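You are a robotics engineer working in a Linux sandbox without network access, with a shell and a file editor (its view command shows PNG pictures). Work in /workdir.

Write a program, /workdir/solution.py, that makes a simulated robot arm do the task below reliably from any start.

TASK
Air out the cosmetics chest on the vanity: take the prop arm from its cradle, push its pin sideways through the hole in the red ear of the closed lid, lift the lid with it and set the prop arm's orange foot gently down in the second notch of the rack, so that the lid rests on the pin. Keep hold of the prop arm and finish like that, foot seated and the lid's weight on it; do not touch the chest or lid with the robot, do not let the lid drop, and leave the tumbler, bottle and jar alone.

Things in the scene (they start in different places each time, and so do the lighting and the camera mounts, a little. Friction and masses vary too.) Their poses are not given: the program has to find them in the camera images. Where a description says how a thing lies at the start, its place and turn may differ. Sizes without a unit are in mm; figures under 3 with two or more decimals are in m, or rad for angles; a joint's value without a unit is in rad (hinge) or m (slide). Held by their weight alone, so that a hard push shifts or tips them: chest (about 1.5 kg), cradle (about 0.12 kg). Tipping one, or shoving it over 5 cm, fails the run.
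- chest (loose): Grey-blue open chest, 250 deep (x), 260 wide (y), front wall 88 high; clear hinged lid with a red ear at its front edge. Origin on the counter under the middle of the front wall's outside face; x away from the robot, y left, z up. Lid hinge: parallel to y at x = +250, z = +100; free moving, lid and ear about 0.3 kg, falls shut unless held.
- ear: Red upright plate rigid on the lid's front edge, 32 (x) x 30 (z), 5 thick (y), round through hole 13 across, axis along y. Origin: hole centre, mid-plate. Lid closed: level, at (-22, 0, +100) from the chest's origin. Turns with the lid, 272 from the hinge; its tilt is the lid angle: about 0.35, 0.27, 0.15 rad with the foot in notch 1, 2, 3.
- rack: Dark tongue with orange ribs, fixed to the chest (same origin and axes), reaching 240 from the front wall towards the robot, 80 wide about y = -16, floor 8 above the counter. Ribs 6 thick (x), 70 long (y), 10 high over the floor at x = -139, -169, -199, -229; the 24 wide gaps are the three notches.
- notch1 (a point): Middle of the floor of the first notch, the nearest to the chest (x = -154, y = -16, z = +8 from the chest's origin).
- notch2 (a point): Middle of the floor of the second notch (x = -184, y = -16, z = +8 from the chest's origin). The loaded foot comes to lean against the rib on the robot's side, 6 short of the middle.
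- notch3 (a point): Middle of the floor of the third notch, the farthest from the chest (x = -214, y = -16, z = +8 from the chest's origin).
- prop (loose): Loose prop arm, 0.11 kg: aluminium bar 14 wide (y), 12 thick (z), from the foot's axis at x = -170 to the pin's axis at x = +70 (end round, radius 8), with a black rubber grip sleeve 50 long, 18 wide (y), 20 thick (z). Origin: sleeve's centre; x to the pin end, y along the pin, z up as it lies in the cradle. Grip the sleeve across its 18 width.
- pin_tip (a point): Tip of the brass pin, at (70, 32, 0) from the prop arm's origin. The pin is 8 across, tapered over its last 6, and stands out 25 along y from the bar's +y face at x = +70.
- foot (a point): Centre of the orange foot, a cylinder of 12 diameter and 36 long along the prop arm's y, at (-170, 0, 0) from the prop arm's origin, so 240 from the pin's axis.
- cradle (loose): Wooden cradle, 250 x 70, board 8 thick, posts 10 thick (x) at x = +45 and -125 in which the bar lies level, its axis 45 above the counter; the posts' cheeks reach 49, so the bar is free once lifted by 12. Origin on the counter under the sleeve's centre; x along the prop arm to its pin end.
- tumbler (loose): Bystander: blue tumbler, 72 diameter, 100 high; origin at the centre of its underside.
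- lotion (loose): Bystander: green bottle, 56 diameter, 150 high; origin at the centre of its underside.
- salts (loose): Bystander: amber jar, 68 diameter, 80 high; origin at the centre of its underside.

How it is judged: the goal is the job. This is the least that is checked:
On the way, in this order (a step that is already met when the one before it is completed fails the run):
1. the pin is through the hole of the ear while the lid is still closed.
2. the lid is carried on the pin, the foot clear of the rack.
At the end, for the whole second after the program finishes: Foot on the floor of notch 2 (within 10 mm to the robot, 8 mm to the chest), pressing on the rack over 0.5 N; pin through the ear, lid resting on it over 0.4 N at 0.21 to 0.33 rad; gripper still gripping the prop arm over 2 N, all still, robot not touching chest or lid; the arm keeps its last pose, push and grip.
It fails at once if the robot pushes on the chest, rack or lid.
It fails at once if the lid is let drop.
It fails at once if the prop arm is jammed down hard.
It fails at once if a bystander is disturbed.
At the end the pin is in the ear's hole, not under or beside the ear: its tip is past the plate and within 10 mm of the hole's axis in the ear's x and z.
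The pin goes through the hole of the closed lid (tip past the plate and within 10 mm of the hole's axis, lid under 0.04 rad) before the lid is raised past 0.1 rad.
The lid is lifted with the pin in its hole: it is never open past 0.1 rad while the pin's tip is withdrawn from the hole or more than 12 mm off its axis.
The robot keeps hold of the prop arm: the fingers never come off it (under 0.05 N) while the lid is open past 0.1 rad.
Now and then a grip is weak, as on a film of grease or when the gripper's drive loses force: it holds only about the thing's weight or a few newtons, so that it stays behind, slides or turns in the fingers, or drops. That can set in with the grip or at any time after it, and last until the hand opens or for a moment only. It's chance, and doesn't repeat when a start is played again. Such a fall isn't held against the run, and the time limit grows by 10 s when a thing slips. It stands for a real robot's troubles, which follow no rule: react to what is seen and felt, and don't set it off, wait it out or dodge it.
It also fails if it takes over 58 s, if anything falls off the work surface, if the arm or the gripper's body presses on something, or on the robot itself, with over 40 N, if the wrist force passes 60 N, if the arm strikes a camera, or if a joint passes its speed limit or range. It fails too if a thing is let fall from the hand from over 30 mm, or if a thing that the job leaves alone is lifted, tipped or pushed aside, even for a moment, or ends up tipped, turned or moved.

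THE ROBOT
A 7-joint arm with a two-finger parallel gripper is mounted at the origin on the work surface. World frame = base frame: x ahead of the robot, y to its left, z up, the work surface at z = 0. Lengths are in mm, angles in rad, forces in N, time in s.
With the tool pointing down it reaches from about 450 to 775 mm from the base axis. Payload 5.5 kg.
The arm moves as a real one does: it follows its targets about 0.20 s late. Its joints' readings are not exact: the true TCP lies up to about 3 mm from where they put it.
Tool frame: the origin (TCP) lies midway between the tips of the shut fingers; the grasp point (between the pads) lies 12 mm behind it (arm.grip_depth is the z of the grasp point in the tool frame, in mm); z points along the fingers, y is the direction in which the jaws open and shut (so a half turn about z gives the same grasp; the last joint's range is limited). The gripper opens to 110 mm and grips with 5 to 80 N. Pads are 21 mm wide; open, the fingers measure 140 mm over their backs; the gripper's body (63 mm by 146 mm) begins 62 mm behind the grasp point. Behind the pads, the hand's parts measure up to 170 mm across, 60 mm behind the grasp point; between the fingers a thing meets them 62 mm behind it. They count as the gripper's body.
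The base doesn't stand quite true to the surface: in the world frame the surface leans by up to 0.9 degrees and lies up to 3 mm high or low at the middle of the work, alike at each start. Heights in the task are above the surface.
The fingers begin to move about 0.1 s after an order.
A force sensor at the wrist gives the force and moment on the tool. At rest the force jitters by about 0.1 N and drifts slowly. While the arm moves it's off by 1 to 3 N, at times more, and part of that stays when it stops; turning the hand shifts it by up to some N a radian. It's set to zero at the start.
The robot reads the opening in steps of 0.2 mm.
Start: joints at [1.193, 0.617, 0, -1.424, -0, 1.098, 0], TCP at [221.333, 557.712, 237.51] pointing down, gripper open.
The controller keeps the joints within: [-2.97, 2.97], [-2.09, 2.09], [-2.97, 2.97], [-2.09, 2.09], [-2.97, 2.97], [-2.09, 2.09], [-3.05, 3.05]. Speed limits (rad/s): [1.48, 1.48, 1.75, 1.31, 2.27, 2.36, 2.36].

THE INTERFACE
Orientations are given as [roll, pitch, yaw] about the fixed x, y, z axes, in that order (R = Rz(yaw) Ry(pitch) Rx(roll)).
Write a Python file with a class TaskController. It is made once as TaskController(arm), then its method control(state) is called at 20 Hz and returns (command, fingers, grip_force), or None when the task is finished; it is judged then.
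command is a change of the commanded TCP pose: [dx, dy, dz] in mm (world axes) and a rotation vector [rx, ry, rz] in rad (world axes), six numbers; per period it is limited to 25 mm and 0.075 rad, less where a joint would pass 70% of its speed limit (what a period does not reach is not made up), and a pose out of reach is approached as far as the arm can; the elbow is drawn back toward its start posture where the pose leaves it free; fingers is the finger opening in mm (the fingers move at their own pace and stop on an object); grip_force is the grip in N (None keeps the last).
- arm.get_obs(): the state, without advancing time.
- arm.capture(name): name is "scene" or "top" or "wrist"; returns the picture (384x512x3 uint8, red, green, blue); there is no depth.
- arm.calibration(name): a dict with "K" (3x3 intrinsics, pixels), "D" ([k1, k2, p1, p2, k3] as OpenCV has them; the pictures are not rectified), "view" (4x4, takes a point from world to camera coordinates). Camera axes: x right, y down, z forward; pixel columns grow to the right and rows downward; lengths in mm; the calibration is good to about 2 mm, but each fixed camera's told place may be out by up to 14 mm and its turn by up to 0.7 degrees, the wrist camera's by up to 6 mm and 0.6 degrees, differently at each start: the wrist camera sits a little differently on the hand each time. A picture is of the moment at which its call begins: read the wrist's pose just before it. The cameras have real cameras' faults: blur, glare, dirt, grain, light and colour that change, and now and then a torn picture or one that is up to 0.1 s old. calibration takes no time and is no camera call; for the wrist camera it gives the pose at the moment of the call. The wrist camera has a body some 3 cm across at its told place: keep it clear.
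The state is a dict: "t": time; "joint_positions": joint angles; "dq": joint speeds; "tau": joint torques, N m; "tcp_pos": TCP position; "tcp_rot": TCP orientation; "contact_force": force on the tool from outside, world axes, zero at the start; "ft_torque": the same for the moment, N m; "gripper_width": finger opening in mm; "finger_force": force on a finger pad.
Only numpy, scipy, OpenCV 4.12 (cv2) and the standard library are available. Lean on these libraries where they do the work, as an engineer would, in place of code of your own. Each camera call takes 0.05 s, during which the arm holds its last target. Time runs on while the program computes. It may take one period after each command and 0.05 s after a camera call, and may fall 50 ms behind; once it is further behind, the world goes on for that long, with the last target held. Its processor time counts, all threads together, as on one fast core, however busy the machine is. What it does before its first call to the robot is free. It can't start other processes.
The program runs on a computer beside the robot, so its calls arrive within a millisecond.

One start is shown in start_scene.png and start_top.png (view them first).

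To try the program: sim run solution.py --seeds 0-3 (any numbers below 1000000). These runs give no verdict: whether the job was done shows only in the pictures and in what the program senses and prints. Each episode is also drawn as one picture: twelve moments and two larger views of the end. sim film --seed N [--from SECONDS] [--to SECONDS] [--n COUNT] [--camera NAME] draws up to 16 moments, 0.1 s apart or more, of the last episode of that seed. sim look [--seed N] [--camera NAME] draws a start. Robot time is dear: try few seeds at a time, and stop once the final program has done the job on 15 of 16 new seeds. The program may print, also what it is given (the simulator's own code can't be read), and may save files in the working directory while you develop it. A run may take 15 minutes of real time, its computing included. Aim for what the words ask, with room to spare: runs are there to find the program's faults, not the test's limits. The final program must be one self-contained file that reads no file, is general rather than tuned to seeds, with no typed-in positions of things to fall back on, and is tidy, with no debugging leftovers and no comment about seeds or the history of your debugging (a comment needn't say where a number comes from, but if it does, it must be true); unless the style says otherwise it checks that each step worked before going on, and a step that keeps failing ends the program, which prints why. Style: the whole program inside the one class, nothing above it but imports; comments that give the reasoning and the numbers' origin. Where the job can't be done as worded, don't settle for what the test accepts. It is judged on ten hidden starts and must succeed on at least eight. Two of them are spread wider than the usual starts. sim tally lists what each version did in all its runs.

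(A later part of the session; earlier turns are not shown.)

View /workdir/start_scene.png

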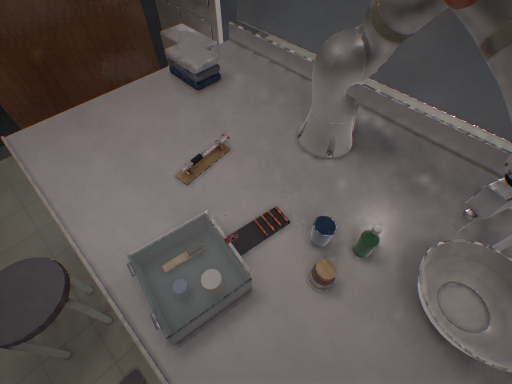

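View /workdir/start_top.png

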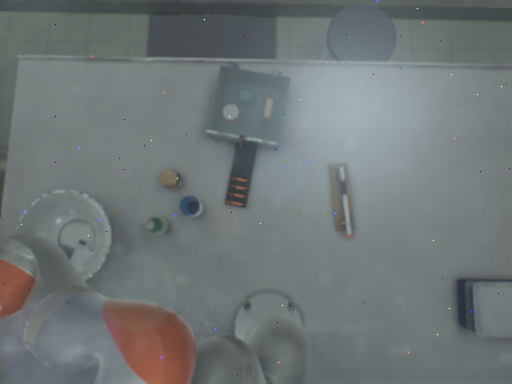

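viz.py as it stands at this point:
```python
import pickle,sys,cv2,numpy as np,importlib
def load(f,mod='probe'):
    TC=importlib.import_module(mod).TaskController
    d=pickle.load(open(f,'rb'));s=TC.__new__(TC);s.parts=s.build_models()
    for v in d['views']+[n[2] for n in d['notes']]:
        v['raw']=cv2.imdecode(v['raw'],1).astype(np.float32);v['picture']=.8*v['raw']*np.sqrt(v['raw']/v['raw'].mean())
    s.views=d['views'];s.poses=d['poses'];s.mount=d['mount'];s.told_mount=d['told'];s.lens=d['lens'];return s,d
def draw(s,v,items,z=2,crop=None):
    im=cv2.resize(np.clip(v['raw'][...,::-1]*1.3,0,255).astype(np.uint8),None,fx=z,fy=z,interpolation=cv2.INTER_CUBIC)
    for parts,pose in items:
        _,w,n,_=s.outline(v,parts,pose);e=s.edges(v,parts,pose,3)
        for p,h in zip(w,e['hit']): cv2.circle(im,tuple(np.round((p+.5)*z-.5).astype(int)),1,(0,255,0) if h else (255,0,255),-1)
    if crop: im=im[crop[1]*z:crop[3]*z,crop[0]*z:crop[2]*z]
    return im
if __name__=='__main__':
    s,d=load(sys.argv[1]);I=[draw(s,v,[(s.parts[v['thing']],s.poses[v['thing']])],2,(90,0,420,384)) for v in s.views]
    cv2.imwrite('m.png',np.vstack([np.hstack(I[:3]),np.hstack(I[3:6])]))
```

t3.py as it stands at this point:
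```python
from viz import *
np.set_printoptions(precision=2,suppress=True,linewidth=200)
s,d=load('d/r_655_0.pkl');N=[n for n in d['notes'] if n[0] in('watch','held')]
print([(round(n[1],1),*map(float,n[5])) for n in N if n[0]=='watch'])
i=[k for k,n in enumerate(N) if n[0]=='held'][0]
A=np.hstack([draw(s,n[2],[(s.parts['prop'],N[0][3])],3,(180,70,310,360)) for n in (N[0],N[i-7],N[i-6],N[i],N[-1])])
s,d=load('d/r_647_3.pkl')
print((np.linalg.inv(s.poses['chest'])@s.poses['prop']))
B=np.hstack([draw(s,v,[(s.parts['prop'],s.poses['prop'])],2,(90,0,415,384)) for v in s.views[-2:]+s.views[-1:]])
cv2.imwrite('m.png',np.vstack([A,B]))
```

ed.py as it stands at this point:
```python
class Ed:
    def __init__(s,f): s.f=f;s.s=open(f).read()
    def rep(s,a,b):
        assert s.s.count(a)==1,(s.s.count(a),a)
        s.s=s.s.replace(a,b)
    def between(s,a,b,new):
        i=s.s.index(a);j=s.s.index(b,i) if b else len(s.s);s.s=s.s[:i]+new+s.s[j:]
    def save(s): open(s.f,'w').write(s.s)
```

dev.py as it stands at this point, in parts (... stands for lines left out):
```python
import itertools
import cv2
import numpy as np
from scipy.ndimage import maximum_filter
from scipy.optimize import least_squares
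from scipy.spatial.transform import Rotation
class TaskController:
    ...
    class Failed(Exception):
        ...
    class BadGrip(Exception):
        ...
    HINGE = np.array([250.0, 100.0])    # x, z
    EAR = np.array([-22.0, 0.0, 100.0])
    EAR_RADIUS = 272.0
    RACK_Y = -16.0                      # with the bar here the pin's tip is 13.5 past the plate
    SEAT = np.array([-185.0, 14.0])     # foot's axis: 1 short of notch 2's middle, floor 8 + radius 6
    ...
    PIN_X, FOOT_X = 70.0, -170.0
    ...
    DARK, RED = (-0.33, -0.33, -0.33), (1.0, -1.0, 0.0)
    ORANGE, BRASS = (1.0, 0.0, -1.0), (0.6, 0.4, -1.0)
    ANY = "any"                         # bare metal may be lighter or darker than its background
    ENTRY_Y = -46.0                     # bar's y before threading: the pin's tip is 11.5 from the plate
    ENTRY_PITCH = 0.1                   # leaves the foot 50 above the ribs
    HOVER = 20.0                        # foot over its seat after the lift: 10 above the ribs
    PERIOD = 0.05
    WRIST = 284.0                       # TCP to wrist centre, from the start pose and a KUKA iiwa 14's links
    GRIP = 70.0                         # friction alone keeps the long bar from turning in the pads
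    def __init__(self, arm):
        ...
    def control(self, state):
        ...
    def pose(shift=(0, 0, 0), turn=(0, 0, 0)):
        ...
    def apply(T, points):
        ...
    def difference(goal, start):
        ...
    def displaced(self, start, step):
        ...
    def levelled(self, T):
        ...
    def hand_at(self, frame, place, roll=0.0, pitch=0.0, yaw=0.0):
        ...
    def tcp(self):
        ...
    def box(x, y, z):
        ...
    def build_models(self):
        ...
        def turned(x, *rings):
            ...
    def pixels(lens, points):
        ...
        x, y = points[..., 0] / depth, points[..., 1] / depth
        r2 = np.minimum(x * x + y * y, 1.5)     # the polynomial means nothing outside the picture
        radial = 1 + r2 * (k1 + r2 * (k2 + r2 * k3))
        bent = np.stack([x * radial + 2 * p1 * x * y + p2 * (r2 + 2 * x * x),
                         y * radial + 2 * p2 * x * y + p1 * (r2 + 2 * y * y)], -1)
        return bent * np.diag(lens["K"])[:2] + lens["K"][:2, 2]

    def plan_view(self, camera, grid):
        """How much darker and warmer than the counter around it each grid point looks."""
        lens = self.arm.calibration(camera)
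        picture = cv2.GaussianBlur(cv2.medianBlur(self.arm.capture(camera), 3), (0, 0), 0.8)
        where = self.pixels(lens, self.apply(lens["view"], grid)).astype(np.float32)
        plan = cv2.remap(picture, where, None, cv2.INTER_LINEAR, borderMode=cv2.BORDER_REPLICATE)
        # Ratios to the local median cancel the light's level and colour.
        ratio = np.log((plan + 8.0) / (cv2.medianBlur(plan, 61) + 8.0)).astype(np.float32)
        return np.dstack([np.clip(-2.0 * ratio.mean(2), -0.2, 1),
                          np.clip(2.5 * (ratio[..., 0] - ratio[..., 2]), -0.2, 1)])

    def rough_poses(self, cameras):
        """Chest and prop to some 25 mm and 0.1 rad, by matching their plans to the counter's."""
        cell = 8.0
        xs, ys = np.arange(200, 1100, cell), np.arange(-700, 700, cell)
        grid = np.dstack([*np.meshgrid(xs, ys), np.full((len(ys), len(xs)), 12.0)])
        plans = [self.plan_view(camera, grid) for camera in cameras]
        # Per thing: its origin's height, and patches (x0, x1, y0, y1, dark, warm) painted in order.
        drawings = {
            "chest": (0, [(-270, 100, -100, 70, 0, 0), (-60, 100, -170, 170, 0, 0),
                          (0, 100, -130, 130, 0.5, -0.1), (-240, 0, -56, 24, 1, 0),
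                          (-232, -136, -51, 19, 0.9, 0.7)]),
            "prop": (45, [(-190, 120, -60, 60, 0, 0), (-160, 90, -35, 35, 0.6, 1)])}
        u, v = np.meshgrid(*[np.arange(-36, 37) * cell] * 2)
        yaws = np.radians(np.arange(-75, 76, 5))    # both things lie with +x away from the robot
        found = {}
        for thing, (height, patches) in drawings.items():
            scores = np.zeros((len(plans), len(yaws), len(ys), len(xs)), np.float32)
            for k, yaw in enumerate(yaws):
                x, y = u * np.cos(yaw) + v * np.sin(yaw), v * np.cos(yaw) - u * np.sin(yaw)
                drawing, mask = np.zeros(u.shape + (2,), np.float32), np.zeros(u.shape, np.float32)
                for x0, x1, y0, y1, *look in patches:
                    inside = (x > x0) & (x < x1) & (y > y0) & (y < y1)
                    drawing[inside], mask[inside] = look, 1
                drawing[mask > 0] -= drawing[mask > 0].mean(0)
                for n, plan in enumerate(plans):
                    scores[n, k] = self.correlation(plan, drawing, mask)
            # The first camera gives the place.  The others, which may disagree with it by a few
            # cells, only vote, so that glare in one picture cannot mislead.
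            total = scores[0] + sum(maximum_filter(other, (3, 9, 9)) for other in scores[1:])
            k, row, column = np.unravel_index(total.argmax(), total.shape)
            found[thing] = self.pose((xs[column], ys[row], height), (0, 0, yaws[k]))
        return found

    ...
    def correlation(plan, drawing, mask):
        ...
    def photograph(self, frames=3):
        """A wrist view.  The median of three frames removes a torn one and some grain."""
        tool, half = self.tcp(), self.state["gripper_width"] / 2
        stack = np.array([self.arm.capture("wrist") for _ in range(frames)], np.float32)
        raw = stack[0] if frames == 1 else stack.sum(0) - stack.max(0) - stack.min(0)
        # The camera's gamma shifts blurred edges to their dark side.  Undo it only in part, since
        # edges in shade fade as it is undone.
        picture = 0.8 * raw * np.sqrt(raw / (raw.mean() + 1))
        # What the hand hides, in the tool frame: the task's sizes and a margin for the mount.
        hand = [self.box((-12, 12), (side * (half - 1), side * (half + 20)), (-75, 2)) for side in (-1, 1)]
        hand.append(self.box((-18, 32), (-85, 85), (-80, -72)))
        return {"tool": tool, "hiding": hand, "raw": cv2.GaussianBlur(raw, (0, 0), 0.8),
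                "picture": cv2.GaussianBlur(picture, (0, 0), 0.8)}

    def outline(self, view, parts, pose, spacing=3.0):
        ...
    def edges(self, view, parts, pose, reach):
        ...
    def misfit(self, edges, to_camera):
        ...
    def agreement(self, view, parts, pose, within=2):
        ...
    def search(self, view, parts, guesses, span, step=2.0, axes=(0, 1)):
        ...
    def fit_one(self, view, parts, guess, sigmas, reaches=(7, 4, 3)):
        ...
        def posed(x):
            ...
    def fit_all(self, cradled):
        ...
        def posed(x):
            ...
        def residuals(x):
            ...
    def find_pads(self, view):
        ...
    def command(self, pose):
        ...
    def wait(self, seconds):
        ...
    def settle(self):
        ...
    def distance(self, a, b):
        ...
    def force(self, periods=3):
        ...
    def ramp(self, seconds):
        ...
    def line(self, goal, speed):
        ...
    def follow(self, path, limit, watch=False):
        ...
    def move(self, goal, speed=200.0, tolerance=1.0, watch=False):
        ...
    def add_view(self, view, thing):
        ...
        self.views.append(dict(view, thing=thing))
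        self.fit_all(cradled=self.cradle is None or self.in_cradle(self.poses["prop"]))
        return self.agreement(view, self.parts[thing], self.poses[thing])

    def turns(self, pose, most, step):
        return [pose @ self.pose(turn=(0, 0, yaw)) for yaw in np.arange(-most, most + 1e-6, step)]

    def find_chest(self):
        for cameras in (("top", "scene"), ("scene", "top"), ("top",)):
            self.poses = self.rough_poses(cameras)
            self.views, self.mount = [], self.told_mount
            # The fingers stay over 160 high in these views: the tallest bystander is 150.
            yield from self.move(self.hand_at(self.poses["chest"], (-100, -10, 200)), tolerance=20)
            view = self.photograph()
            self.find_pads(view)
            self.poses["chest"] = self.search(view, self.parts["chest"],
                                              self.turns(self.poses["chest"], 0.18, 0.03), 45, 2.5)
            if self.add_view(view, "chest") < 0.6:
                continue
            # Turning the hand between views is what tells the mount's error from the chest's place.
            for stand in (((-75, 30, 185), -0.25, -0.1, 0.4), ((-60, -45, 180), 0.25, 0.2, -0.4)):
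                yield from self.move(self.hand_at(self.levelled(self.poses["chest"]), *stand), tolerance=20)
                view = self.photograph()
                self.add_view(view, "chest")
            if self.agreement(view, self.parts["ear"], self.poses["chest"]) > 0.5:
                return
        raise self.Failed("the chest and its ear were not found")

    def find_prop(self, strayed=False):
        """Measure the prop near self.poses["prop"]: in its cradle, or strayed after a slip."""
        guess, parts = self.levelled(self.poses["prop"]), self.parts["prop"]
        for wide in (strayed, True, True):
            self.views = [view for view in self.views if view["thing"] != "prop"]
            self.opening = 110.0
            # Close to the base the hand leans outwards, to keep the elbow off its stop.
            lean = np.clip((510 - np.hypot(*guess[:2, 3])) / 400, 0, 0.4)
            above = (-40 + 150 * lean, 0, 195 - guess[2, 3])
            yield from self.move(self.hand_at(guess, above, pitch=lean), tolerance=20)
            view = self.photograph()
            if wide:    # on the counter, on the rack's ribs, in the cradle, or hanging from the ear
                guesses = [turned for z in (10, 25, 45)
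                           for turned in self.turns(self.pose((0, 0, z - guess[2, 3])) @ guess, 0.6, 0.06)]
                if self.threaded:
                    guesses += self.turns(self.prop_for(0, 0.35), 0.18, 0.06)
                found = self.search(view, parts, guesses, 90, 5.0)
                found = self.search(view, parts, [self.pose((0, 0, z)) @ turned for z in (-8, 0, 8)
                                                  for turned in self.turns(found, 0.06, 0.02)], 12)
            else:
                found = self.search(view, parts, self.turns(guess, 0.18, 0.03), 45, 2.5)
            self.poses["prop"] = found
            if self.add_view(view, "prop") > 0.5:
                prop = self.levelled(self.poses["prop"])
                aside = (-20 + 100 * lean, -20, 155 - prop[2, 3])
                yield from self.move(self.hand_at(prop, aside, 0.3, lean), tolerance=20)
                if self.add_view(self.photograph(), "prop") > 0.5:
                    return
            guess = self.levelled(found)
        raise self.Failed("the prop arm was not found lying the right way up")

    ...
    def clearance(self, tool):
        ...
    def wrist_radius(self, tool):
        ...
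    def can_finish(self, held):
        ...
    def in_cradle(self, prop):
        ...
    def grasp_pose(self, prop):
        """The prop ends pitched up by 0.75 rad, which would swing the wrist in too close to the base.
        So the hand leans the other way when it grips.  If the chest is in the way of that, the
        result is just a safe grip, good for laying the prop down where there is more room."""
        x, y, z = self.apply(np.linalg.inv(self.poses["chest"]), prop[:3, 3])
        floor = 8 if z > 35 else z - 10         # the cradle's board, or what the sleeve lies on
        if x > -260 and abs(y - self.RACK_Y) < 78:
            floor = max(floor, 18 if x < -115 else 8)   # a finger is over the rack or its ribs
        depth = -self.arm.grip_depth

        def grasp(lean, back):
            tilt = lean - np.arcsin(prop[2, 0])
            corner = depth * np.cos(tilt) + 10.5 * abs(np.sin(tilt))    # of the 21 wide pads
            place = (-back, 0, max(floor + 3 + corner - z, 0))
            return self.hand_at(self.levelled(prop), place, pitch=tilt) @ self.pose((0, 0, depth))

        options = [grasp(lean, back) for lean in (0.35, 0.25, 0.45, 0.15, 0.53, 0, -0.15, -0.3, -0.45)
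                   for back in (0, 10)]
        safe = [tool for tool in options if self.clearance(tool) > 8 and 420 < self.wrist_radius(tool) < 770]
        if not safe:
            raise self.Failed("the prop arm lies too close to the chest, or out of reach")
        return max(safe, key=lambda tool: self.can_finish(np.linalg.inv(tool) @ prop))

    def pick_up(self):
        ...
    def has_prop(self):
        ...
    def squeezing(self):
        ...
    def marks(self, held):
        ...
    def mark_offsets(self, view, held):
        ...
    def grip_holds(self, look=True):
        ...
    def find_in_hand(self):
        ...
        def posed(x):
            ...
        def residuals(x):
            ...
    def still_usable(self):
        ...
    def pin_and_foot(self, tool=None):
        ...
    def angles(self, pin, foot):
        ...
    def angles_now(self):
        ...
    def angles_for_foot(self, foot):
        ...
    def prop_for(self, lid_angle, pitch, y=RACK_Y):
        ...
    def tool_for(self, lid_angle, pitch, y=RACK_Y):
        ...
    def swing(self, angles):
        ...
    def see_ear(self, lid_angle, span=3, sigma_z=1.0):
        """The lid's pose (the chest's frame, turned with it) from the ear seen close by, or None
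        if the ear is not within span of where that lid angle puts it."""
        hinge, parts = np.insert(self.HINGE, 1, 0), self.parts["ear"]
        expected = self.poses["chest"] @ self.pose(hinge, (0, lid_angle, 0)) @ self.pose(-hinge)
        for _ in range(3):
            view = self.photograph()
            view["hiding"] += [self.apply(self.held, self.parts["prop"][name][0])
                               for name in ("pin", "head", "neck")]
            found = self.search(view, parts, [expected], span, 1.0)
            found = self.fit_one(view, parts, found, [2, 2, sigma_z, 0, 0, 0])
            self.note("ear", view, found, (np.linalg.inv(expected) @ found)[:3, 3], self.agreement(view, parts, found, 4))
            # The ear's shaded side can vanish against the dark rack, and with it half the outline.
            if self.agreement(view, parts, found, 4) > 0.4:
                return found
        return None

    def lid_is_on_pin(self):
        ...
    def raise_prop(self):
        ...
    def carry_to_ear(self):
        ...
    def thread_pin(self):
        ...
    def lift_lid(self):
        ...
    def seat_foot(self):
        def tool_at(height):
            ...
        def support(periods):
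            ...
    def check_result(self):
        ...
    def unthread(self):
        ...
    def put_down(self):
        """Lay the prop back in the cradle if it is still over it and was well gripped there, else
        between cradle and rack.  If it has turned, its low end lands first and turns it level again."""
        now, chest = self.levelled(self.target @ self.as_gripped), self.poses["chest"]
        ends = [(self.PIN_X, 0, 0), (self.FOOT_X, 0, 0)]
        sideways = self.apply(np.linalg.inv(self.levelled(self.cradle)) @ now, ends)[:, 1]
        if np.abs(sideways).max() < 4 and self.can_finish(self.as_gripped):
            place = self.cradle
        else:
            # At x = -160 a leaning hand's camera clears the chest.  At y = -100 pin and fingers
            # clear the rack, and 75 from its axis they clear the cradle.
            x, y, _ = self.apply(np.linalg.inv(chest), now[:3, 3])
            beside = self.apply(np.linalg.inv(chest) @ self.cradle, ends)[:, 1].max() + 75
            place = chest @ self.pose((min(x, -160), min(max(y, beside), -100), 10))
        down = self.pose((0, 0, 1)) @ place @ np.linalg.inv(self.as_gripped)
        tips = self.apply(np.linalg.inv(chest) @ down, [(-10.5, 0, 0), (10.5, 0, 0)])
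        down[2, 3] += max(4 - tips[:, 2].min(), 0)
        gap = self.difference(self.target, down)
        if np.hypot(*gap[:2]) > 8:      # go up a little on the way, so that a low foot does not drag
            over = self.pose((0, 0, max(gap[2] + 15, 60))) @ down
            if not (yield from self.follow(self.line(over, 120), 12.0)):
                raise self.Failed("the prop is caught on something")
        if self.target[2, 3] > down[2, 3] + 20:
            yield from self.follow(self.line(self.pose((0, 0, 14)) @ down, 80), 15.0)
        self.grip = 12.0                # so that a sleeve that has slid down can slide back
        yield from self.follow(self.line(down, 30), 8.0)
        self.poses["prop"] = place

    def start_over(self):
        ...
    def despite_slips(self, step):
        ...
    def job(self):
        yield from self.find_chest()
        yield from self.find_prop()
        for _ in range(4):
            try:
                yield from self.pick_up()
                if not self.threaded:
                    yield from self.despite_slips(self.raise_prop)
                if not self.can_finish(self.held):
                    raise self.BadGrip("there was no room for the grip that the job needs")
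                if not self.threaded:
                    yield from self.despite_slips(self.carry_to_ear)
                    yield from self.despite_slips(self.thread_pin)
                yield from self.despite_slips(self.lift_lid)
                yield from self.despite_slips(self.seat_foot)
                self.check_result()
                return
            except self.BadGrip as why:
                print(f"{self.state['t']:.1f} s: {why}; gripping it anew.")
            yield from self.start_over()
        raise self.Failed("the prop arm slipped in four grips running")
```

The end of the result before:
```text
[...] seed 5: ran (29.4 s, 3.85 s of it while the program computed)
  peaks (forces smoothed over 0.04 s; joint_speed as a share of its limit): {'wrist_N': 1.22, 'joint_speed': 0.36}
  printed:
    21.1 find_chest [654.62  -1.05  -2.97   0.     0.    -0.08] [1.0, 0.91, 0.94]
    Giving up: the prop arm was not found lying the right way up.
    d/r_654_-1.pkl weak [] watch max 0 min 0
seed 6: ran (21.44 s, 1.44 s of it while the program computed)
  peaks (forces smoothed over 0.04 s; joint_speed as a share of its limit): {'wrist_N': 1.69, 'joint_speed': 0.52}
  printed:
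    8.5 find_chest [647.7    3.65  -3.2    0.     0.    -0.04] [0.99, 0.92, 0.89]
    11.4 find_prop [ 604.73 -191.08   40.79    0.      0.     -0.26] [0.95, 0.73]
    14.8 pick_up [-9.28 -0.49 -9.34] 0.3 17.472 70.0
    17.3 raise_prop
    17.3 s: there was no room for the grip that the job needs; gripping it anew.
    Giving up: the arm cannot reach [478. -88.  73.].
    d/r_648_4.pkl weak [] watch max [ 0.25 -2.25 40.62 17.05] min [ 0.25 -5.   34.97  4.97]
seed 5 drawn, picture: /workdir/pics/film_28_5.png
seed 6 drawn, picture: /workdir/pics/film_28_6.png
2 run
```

```bash
cd /workdir; cat > t3.py <<'E'
from viz import *
s,d=load(sys.argv[1])
print([(s.agreement(v,s.parts['ear'],s.poses['chest']),s.agreement(v,s.parts['ear'],s.poses['chest'],3)) for v in s.views[:3]],s.poses['prop'])
I=[draw(s,v,[(s.parts[v['thing']],s.poses[v['thing']])],2) for v in s.views[:4]]
cv2.imwrite('m.png',np.vstack([np.hstack(I[:2]),np.hstack(I[2:])]))
E
python3 t3.py d/r_654_-1.pkl
```

View /workdir/m.png

```text
[(np.float64(1.0), np.float64(1.0)), (np.float64(1.0), np.float64(1.0)), (np.float64(0.6578947368421053), np.float64(0.7368421052631579))] [[   0.79    0.61    0.     98.92]
 [  -0.61    0.79   -0.   -204.29]
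 [  -0.      0.      1.     41.52]
 [   0.      0.      0.      1.  ]]
```

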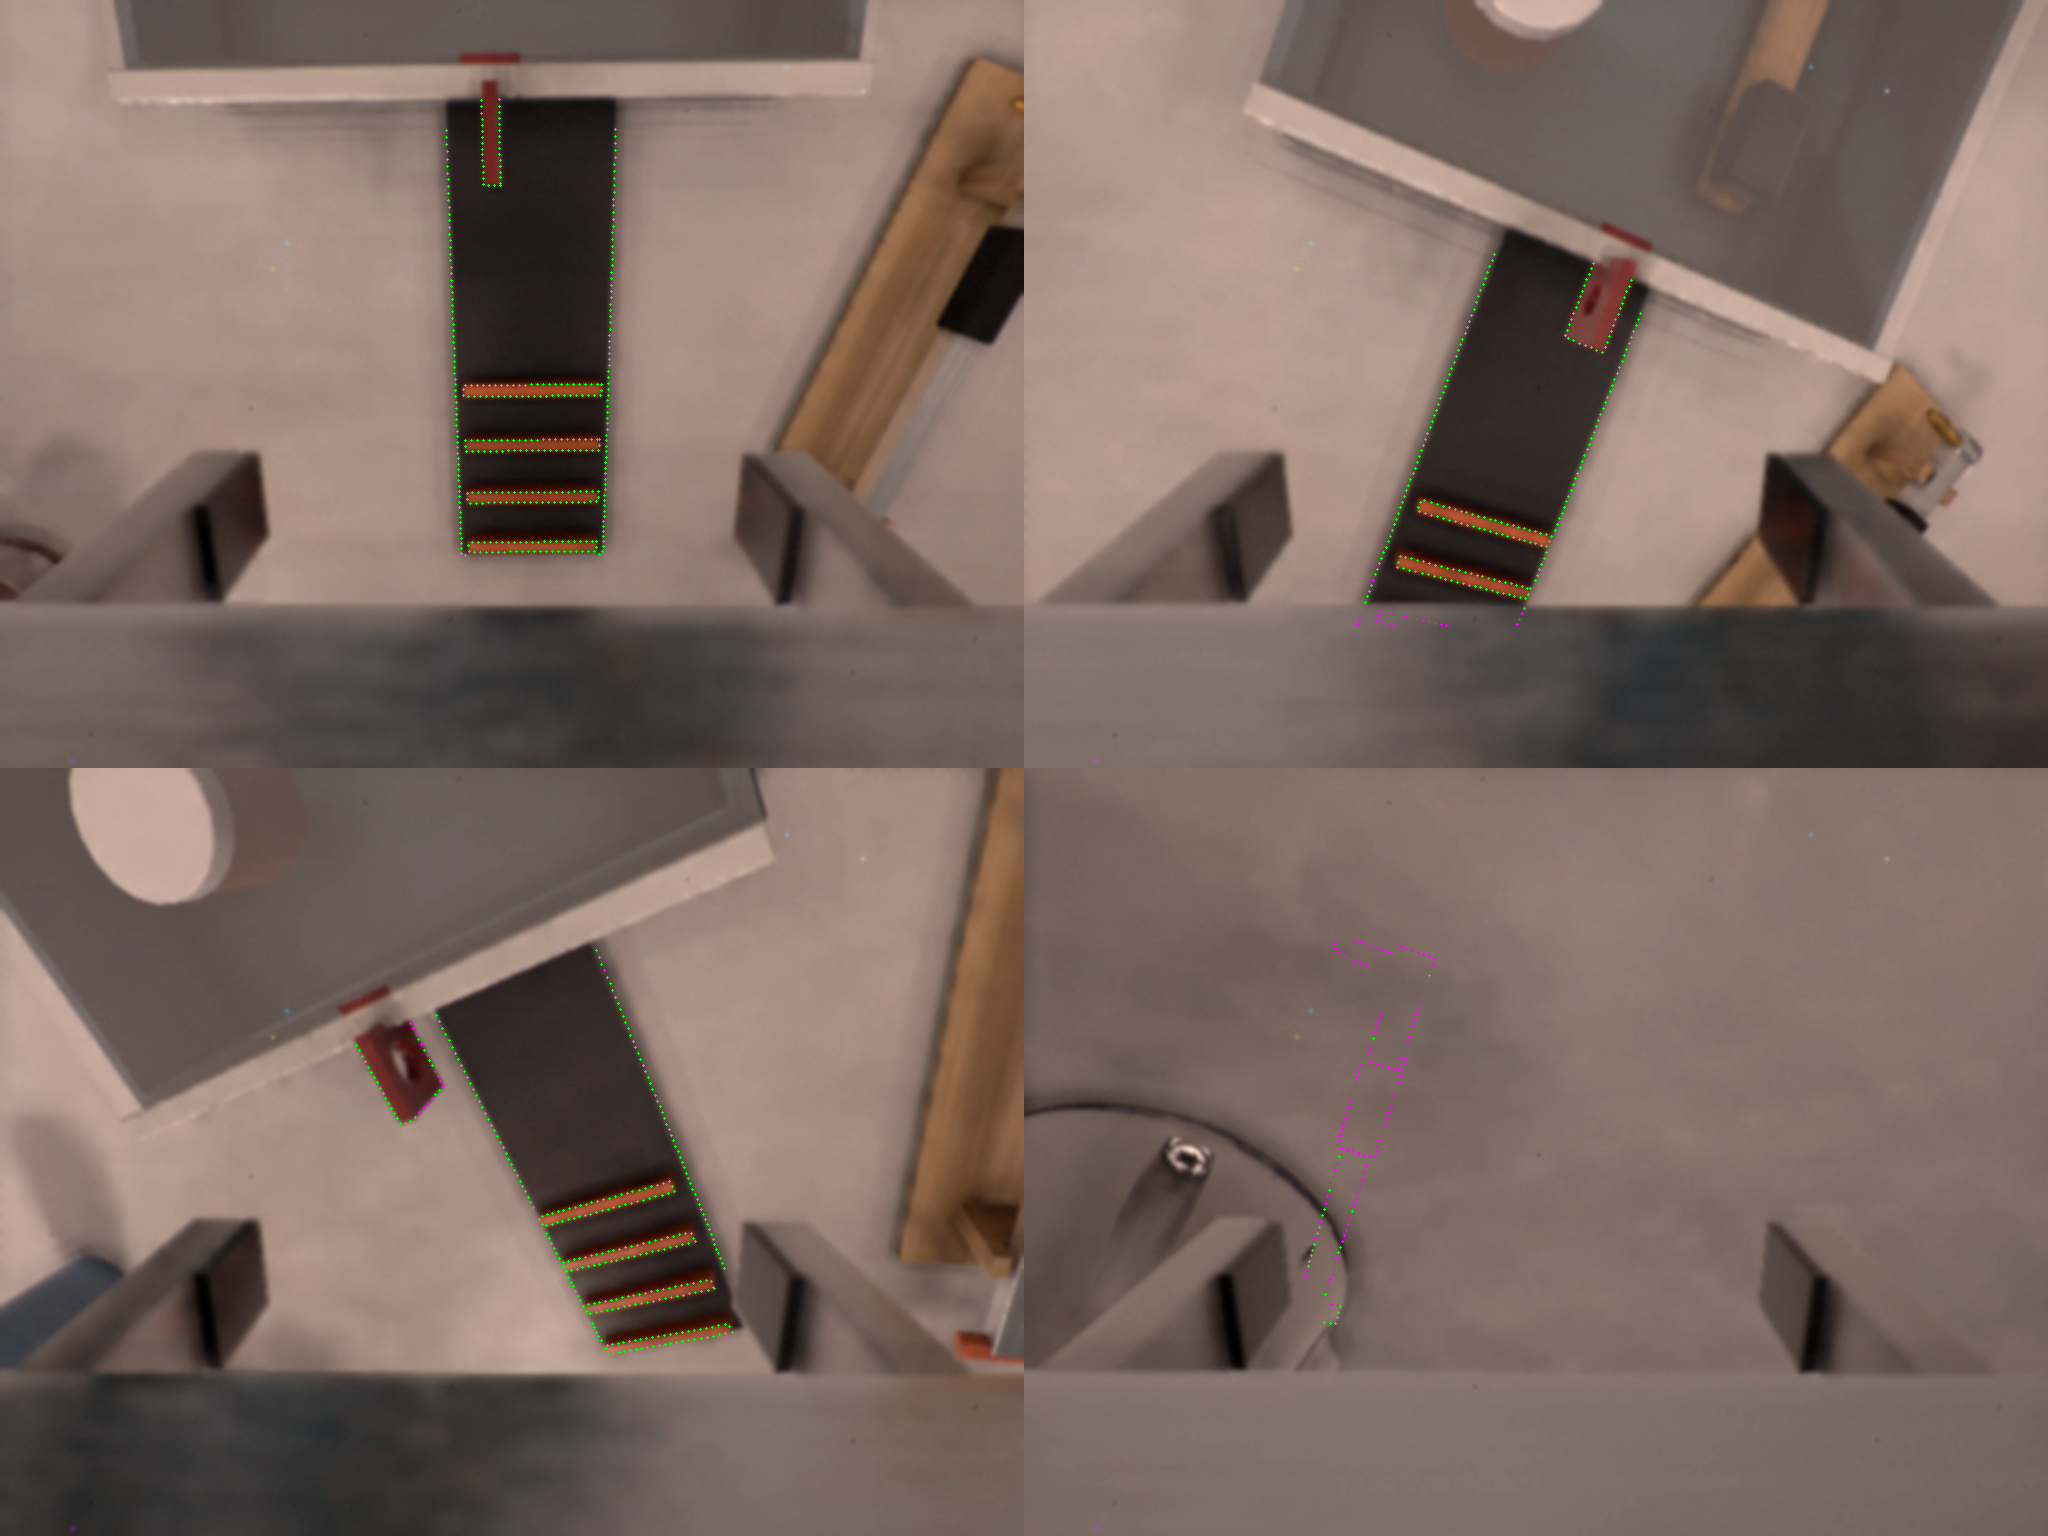

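```bash
cd /workdir; python3 - <<'E'
from ed import Ed
e=Ed('dev.py')
e.rep('''    def plan_view(self, camera, grid):''','''    def capture(self, camera, frames=3):
        """One frame, or the median of three, which removes a torn one and some grain."""
        stack = np.array([self.arm.capture(camera) for _ in range(frames)], np.float32)
        return stack[0] if frames == 1 else stack.sum(0) - stack.max(0) - stack.min(0)

    def plan_view(self, camera, grid):''')
e.rep("cv2.medianBlur(self.arm.capture(camera), 3)","cv2.medianBlur(np.uint8(self.capture(camera)), 3)")
e.rep('''    def rough_poses(self, cameras):
        """Chest and prop to some 25 mm and 0.1 rad, by matching their plans to the counter's."""''','''    def rough_poses(self):
        """The three likeliest poses each of chest and prop, by matching drawings of rack and
        cradle to plan views of the counter.  Good to some 30 mm and 0.1 rad."""''')
e.rep("for camera in cameras]",'for camera in ("top", "scene")]')
e.between("            # The first camera gives","        return found",'''            # The top camera gives the place.  The other, which may disagree with it by a few cells,
            # only votes, so that glare in one picture cannot mislead.
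            total = scores[0] + maximum_filter(scores[1], (3, 9, 9))
            total[:, np.abs(np.hypot(grid[..., 0], grid[..., 1]) - 625) > 275] = -np.inf    # out of reach
            found[thing] = []
            for _ in range(3):
                k, row, column = np.unravel_index(total.argmax(), total.shape)
                found[thing].append(self.pose((xs[column], ys[row], height), (0, 0, yaws[k])))
                total[:, np.linalg.norm(grid - grid[row, column], axis=2) < 60] = -np.inf
''')
e.between('        """A wrist view.',"        # The camera's gamma",'''        """A wrist view: the picture, the hand's pose and what the hand hides."""
        tool, half = self.tcp(), self.state["gripper_width"] / 2
        raw = self.capture("wrist", frames)
        # Counter and gripper are grey and fill most of the picture, so the median tint is the light's.
        sample = raw[::8, ::8].reshape(-1, 3) + 1
        raw /= np.median(sample / sample.mean(1, keepdims=True), 0)
''')
e.rep("# What the hand hides, in the tool frame: the task's sizes and a margin for the mount.","# In the tool frame: the fingers, and the body as far as it shows in wrist pictures.")
e.rep("self.box((-18, 32), (-85, 85), (-80, -72))","self.box((-33, 32), (-85, 85), (-100, -87))")
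e.between("    def find_chest","            # The fingers stay",'''    def find_chest(self, candidates):
        for self.poses["chest"] in candidates:
            self.views, self.mount = [], self.told_mount
''')
e.rep('for self.poses["chest"] in candidates','for guess in candidates')
e.rep('self.hand_at(self.poses["chest"], (-100','self.hand_at(guess, (-100')
e.rep('''self.search(view, self.parts["chest"],
                                              self.turns(self.poses["chest"], 0.18, 0.03), 45, 2.5)''','''self.search(view, self.parts["chest"], self.turns(guess, 0.18, 0.03), 45, 2.5)''')
e.rep('''                view = self.photograph()
                self.add_view(view, "chest")
            if self.agreement(view, self.parts["ear"], self.poses["chest"]) > 0.5:''','''                self.add_view(self.photograph(), "chest")
            if np.mean([self.agreement(v, self.parts["ear"], self.poses["chest"]) for v in self.views]) > 0.5:''')
e.between("    def find_prop","            self.views = [view",'''    def find_prop(self, candidates):
        """candidates are pairs: a pose to look at, and whether to search widely around it."""
        parts = self.parts["prop"]
        for guess, wide in candidates:
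''')
e.rep("            guess = self.levelled(found)\n","")
e.rep('''        yield from self.find_prop(dropped)
''','''        last = self.levelled(self.poses["prop"])
        yield from self.find_prop([(last, dropped)] + [(last @ self.pose((0, y, 0)), True) for y in (50, -50)])
''')
e.rep('''        yield from self.find_chest()
        yield from self.find_prop()
''','''        rough = self.rough_poses()      # now, while the arm is out of the fixed cameras' way
        yield from self.find_chest(rough["chest"])
        yield from self.find_prop([(rough["prop"][0], False)] + [(pose, True) for pose in rough["prop"]])
''')
e.rep("def grasp(lean, back):","def grasp(lean, back, up):")
e.rep("corner - z, 0))","corner - z, up))")
e.between("        options = [grasp","        if not safe",'''        options = [grasp(lean, back, up) for lean in (0.35, 0.25, 0.45, 0.15, 0.53, 0, -0.15, -0.3, -0.45)
                   for back, up in ((0, 0), (10, 0), (10, 7))]
        safe = [tool for tool in options if self.clearance(tool) > 7 and 425 < self.wrist_radius(tool) < 770]
''')
e.rep('''-100), 10))
''','''-100), 10))
            short = 435 - self.wrist_radius(place @ np.linalg.inv(self.as_gripped))
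            place = place @ self.pose((np.clip(short, 0, 55), 0, 0))
''')
e.save()
E
cat dev.py hook.py > probe.py; sim run probe.py --seeds 5-6;  sim run probe.py --seeds 8-9
```

```text
seed 5: ran (30.92 s, 1.32 s of it while the program computed)
  peaks (forces smoothed over 0.04 s; joint_speed as a share of its limit): {'wrist_N': 2.85, 'joint_speed': 0.56}
  printed:
    8.9 find_chest [654.78  -1.33  -3.38   0.     0.    -0.08] [1.0, 1.0, 1.0]
    11.8 find_prop [ 554.6  -215.93   41.6     0.      0.     -0.44] [0.94, 0.92]
    15.3 pick_up [ -0.28  -0.   -12.71] -0.34 17.472 70.0
    17.2 raise_prop
    19.1 carry_to_ear
        ear [ 0.29  0.83 -0.  ] 0.99
    22.2 thread_pin
        ear [-0.09 -0.9   0.16] 0.92
        ear [-1.29 -0.27 -0.51] 1.0
    26.3 lift_lid [ 0.01  0.61 -0.03 -1.84 -0.03  0.31  0.1 ]
        load [ 0.82 -0.1   1.74] 0.63
    29.5 seat_foot [-185.17  -16.02   14.6 ]
        ear [-1.33 -0.07 -0.14] 0.98
    Done: the foot is seated in notch 2 and the lid rests on the pin.
    d/r_655_0.pkl weak [] watch max [ 0.    2.   23.78 23.97] min [-0.75 -5.25 15.19 11.19]
seed 6: ran (44.07 s, 1.52 s of it while the program computed)
  peaks (forces smoothed over 0.04 s; joint_speed as a share of its limit): {'wrist_N': 2.78, 'joint_speed': 0.48}
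  printed:
    8.6 find_chest [647.69   3.63  -3.16   0.     0.    -0.04] [0.99, 0.99, 0.89]
    11.4 find_prop [ 604.77 -191.24   41.19    0.      0.     -0.26] [0.95, 0.76]
    14.7 pick_up [-9.91 -0.38 -5.51] -0.0 17.316 70.0
    17.2 raise_prop
    17.2 s: there was no room for the grip that the job needs; gripping it anew.
    21.0 put_down
    24.7 find_prop [483.3  -89.35   7.06   0.    -0.02  -0.04] [0.96, 0.76]
    28.2 pick_up [-2.51 -0.25 -4.53] -0.34 17.316 70.0
    30.0 raise_prop
    31.3 carry_to_ear
        ear [-0.38  0.93 -0.  ] 1.0
    34.4 thread_pin
        ear [-0.23 -0.48  0.18] 0.98
        ear [-0.83  0.17  0.31] 0.94
    38.5 lift_lid [-0.    0.58 -0.01 -1.87 -0.01  0.31  0.04]
        load [0.73 0.08 2.26] -0.86
    42.6 seat_foot [-185.06  -16.01   12.9 ]
        ear [-0.69  0.34  0.36] 0.98
    Done: the foot is seated in notch 2 and the lid rests on the pin.
    d/r_648_4.pkl weak [] watch max [ 2.25  3.75 26.23 21.87] min [-0.75 -5.   12.88  6.43]
seed 5 drawn, picture: /workdir/pics/film_30_5.png
seed 6 drawn, picture: /workdir/pics/film_30_6.png
2 run
seed 8: ran (34.69 s, 1.34 s of it while the program computed)
  peaks (forces smoothed over 0.04 s; joint_speed as a share of its limit): {'wrist_N': 2.7, 'joint_speed': 0.39}
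  printed:
    8.3 find_chest [641.28 139.47  -2.57   0.     0.     0.1 ] [0.97, 0.99, 0.94]
    12.8 find_prop [ 475.15 -406.57   39.87    0.      0.     -0.38] [0.98, 0.73]
    16.3 pick_up [ -0.1   -0.21 -12.49] -0.34 17.472 70.0
    17.4 raise_prop
    21.9 carry_to_ear
        ear [-0.08  1.29  0.  ] 1.0
    25.1 thread_pin
        ear [ 0.18 -0.68  0.28] 0.98
        ear [-0.81 -0.1  -0.05] 1.0
    29.1 lift_lid [ 0.26  0.62 -0.05 -1.83 -0.04  0.32  0.15]
        load [0.5  0.04 2.59] -0.73
    33.2 seat_foot [-185.13  -16.02   13.09]
        ear [-0.85 -0.01  0.2 ] 1.0
    Done: the foot is seated in notch 2 and the lid rests on the pin.
    d/r_642_140.pkl weak [] watch max [ 1.    3.25 88.73 16.61] min [ 0.   -0.75 20.89  7.94]
seed 9: ran (32.22 s, 1.27 s of it while the program computed)
  peaks (forces smoothed over 0.04 s; joint_speed as a share of its limit): {'wrist_N': 3.54, 'joint_speed': 0.47}
  printed:
    8.8 find_chest [695.97  40.12  -3.31   0.    -0.     0.1 ] [1.0, 0.95, 1.0]
    12.5 find_prop [ 442.58 -286.44   39.22    0.     -0.      0.19] [0.98, 0.76]
    15.9 pick_up [  0.14  -0.04 -12.59] -0.34 17.472 70.0
    17.1 raise_prop
    20.2 carry_to_ear
        ear [-0.18  1.53  0.  ] 1.0
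    23.3 thread_pin
        ear [ 0.2  -0.87  0.28] 0.98
        ear [-0.83 -0.23 -0.08] 1.0
    27.4 lift_lid [-0.01  0.68  0.04 -1.7   0.03  0.38 -0.11]
        load [1.58 0.12 1.62] -0.0
    30.8 seat_foot [-185.18  -15.98   13.95]
        ear [-0.7   0.05  0.03] 1.0
    Done: the foot is seated in notch 2 and the lid rests on the pin.
    d/r_696_41.pkl weak [] watch max [ 0.25  4.   22.64 24.01] min [-1.   -2.25  9.55  7.61]
seed 8 drawn, picture: /workdir/pics/film_32_8.png
seed 9 drawn, picture: /workdir/pics/film_32_9.png
2 run
```

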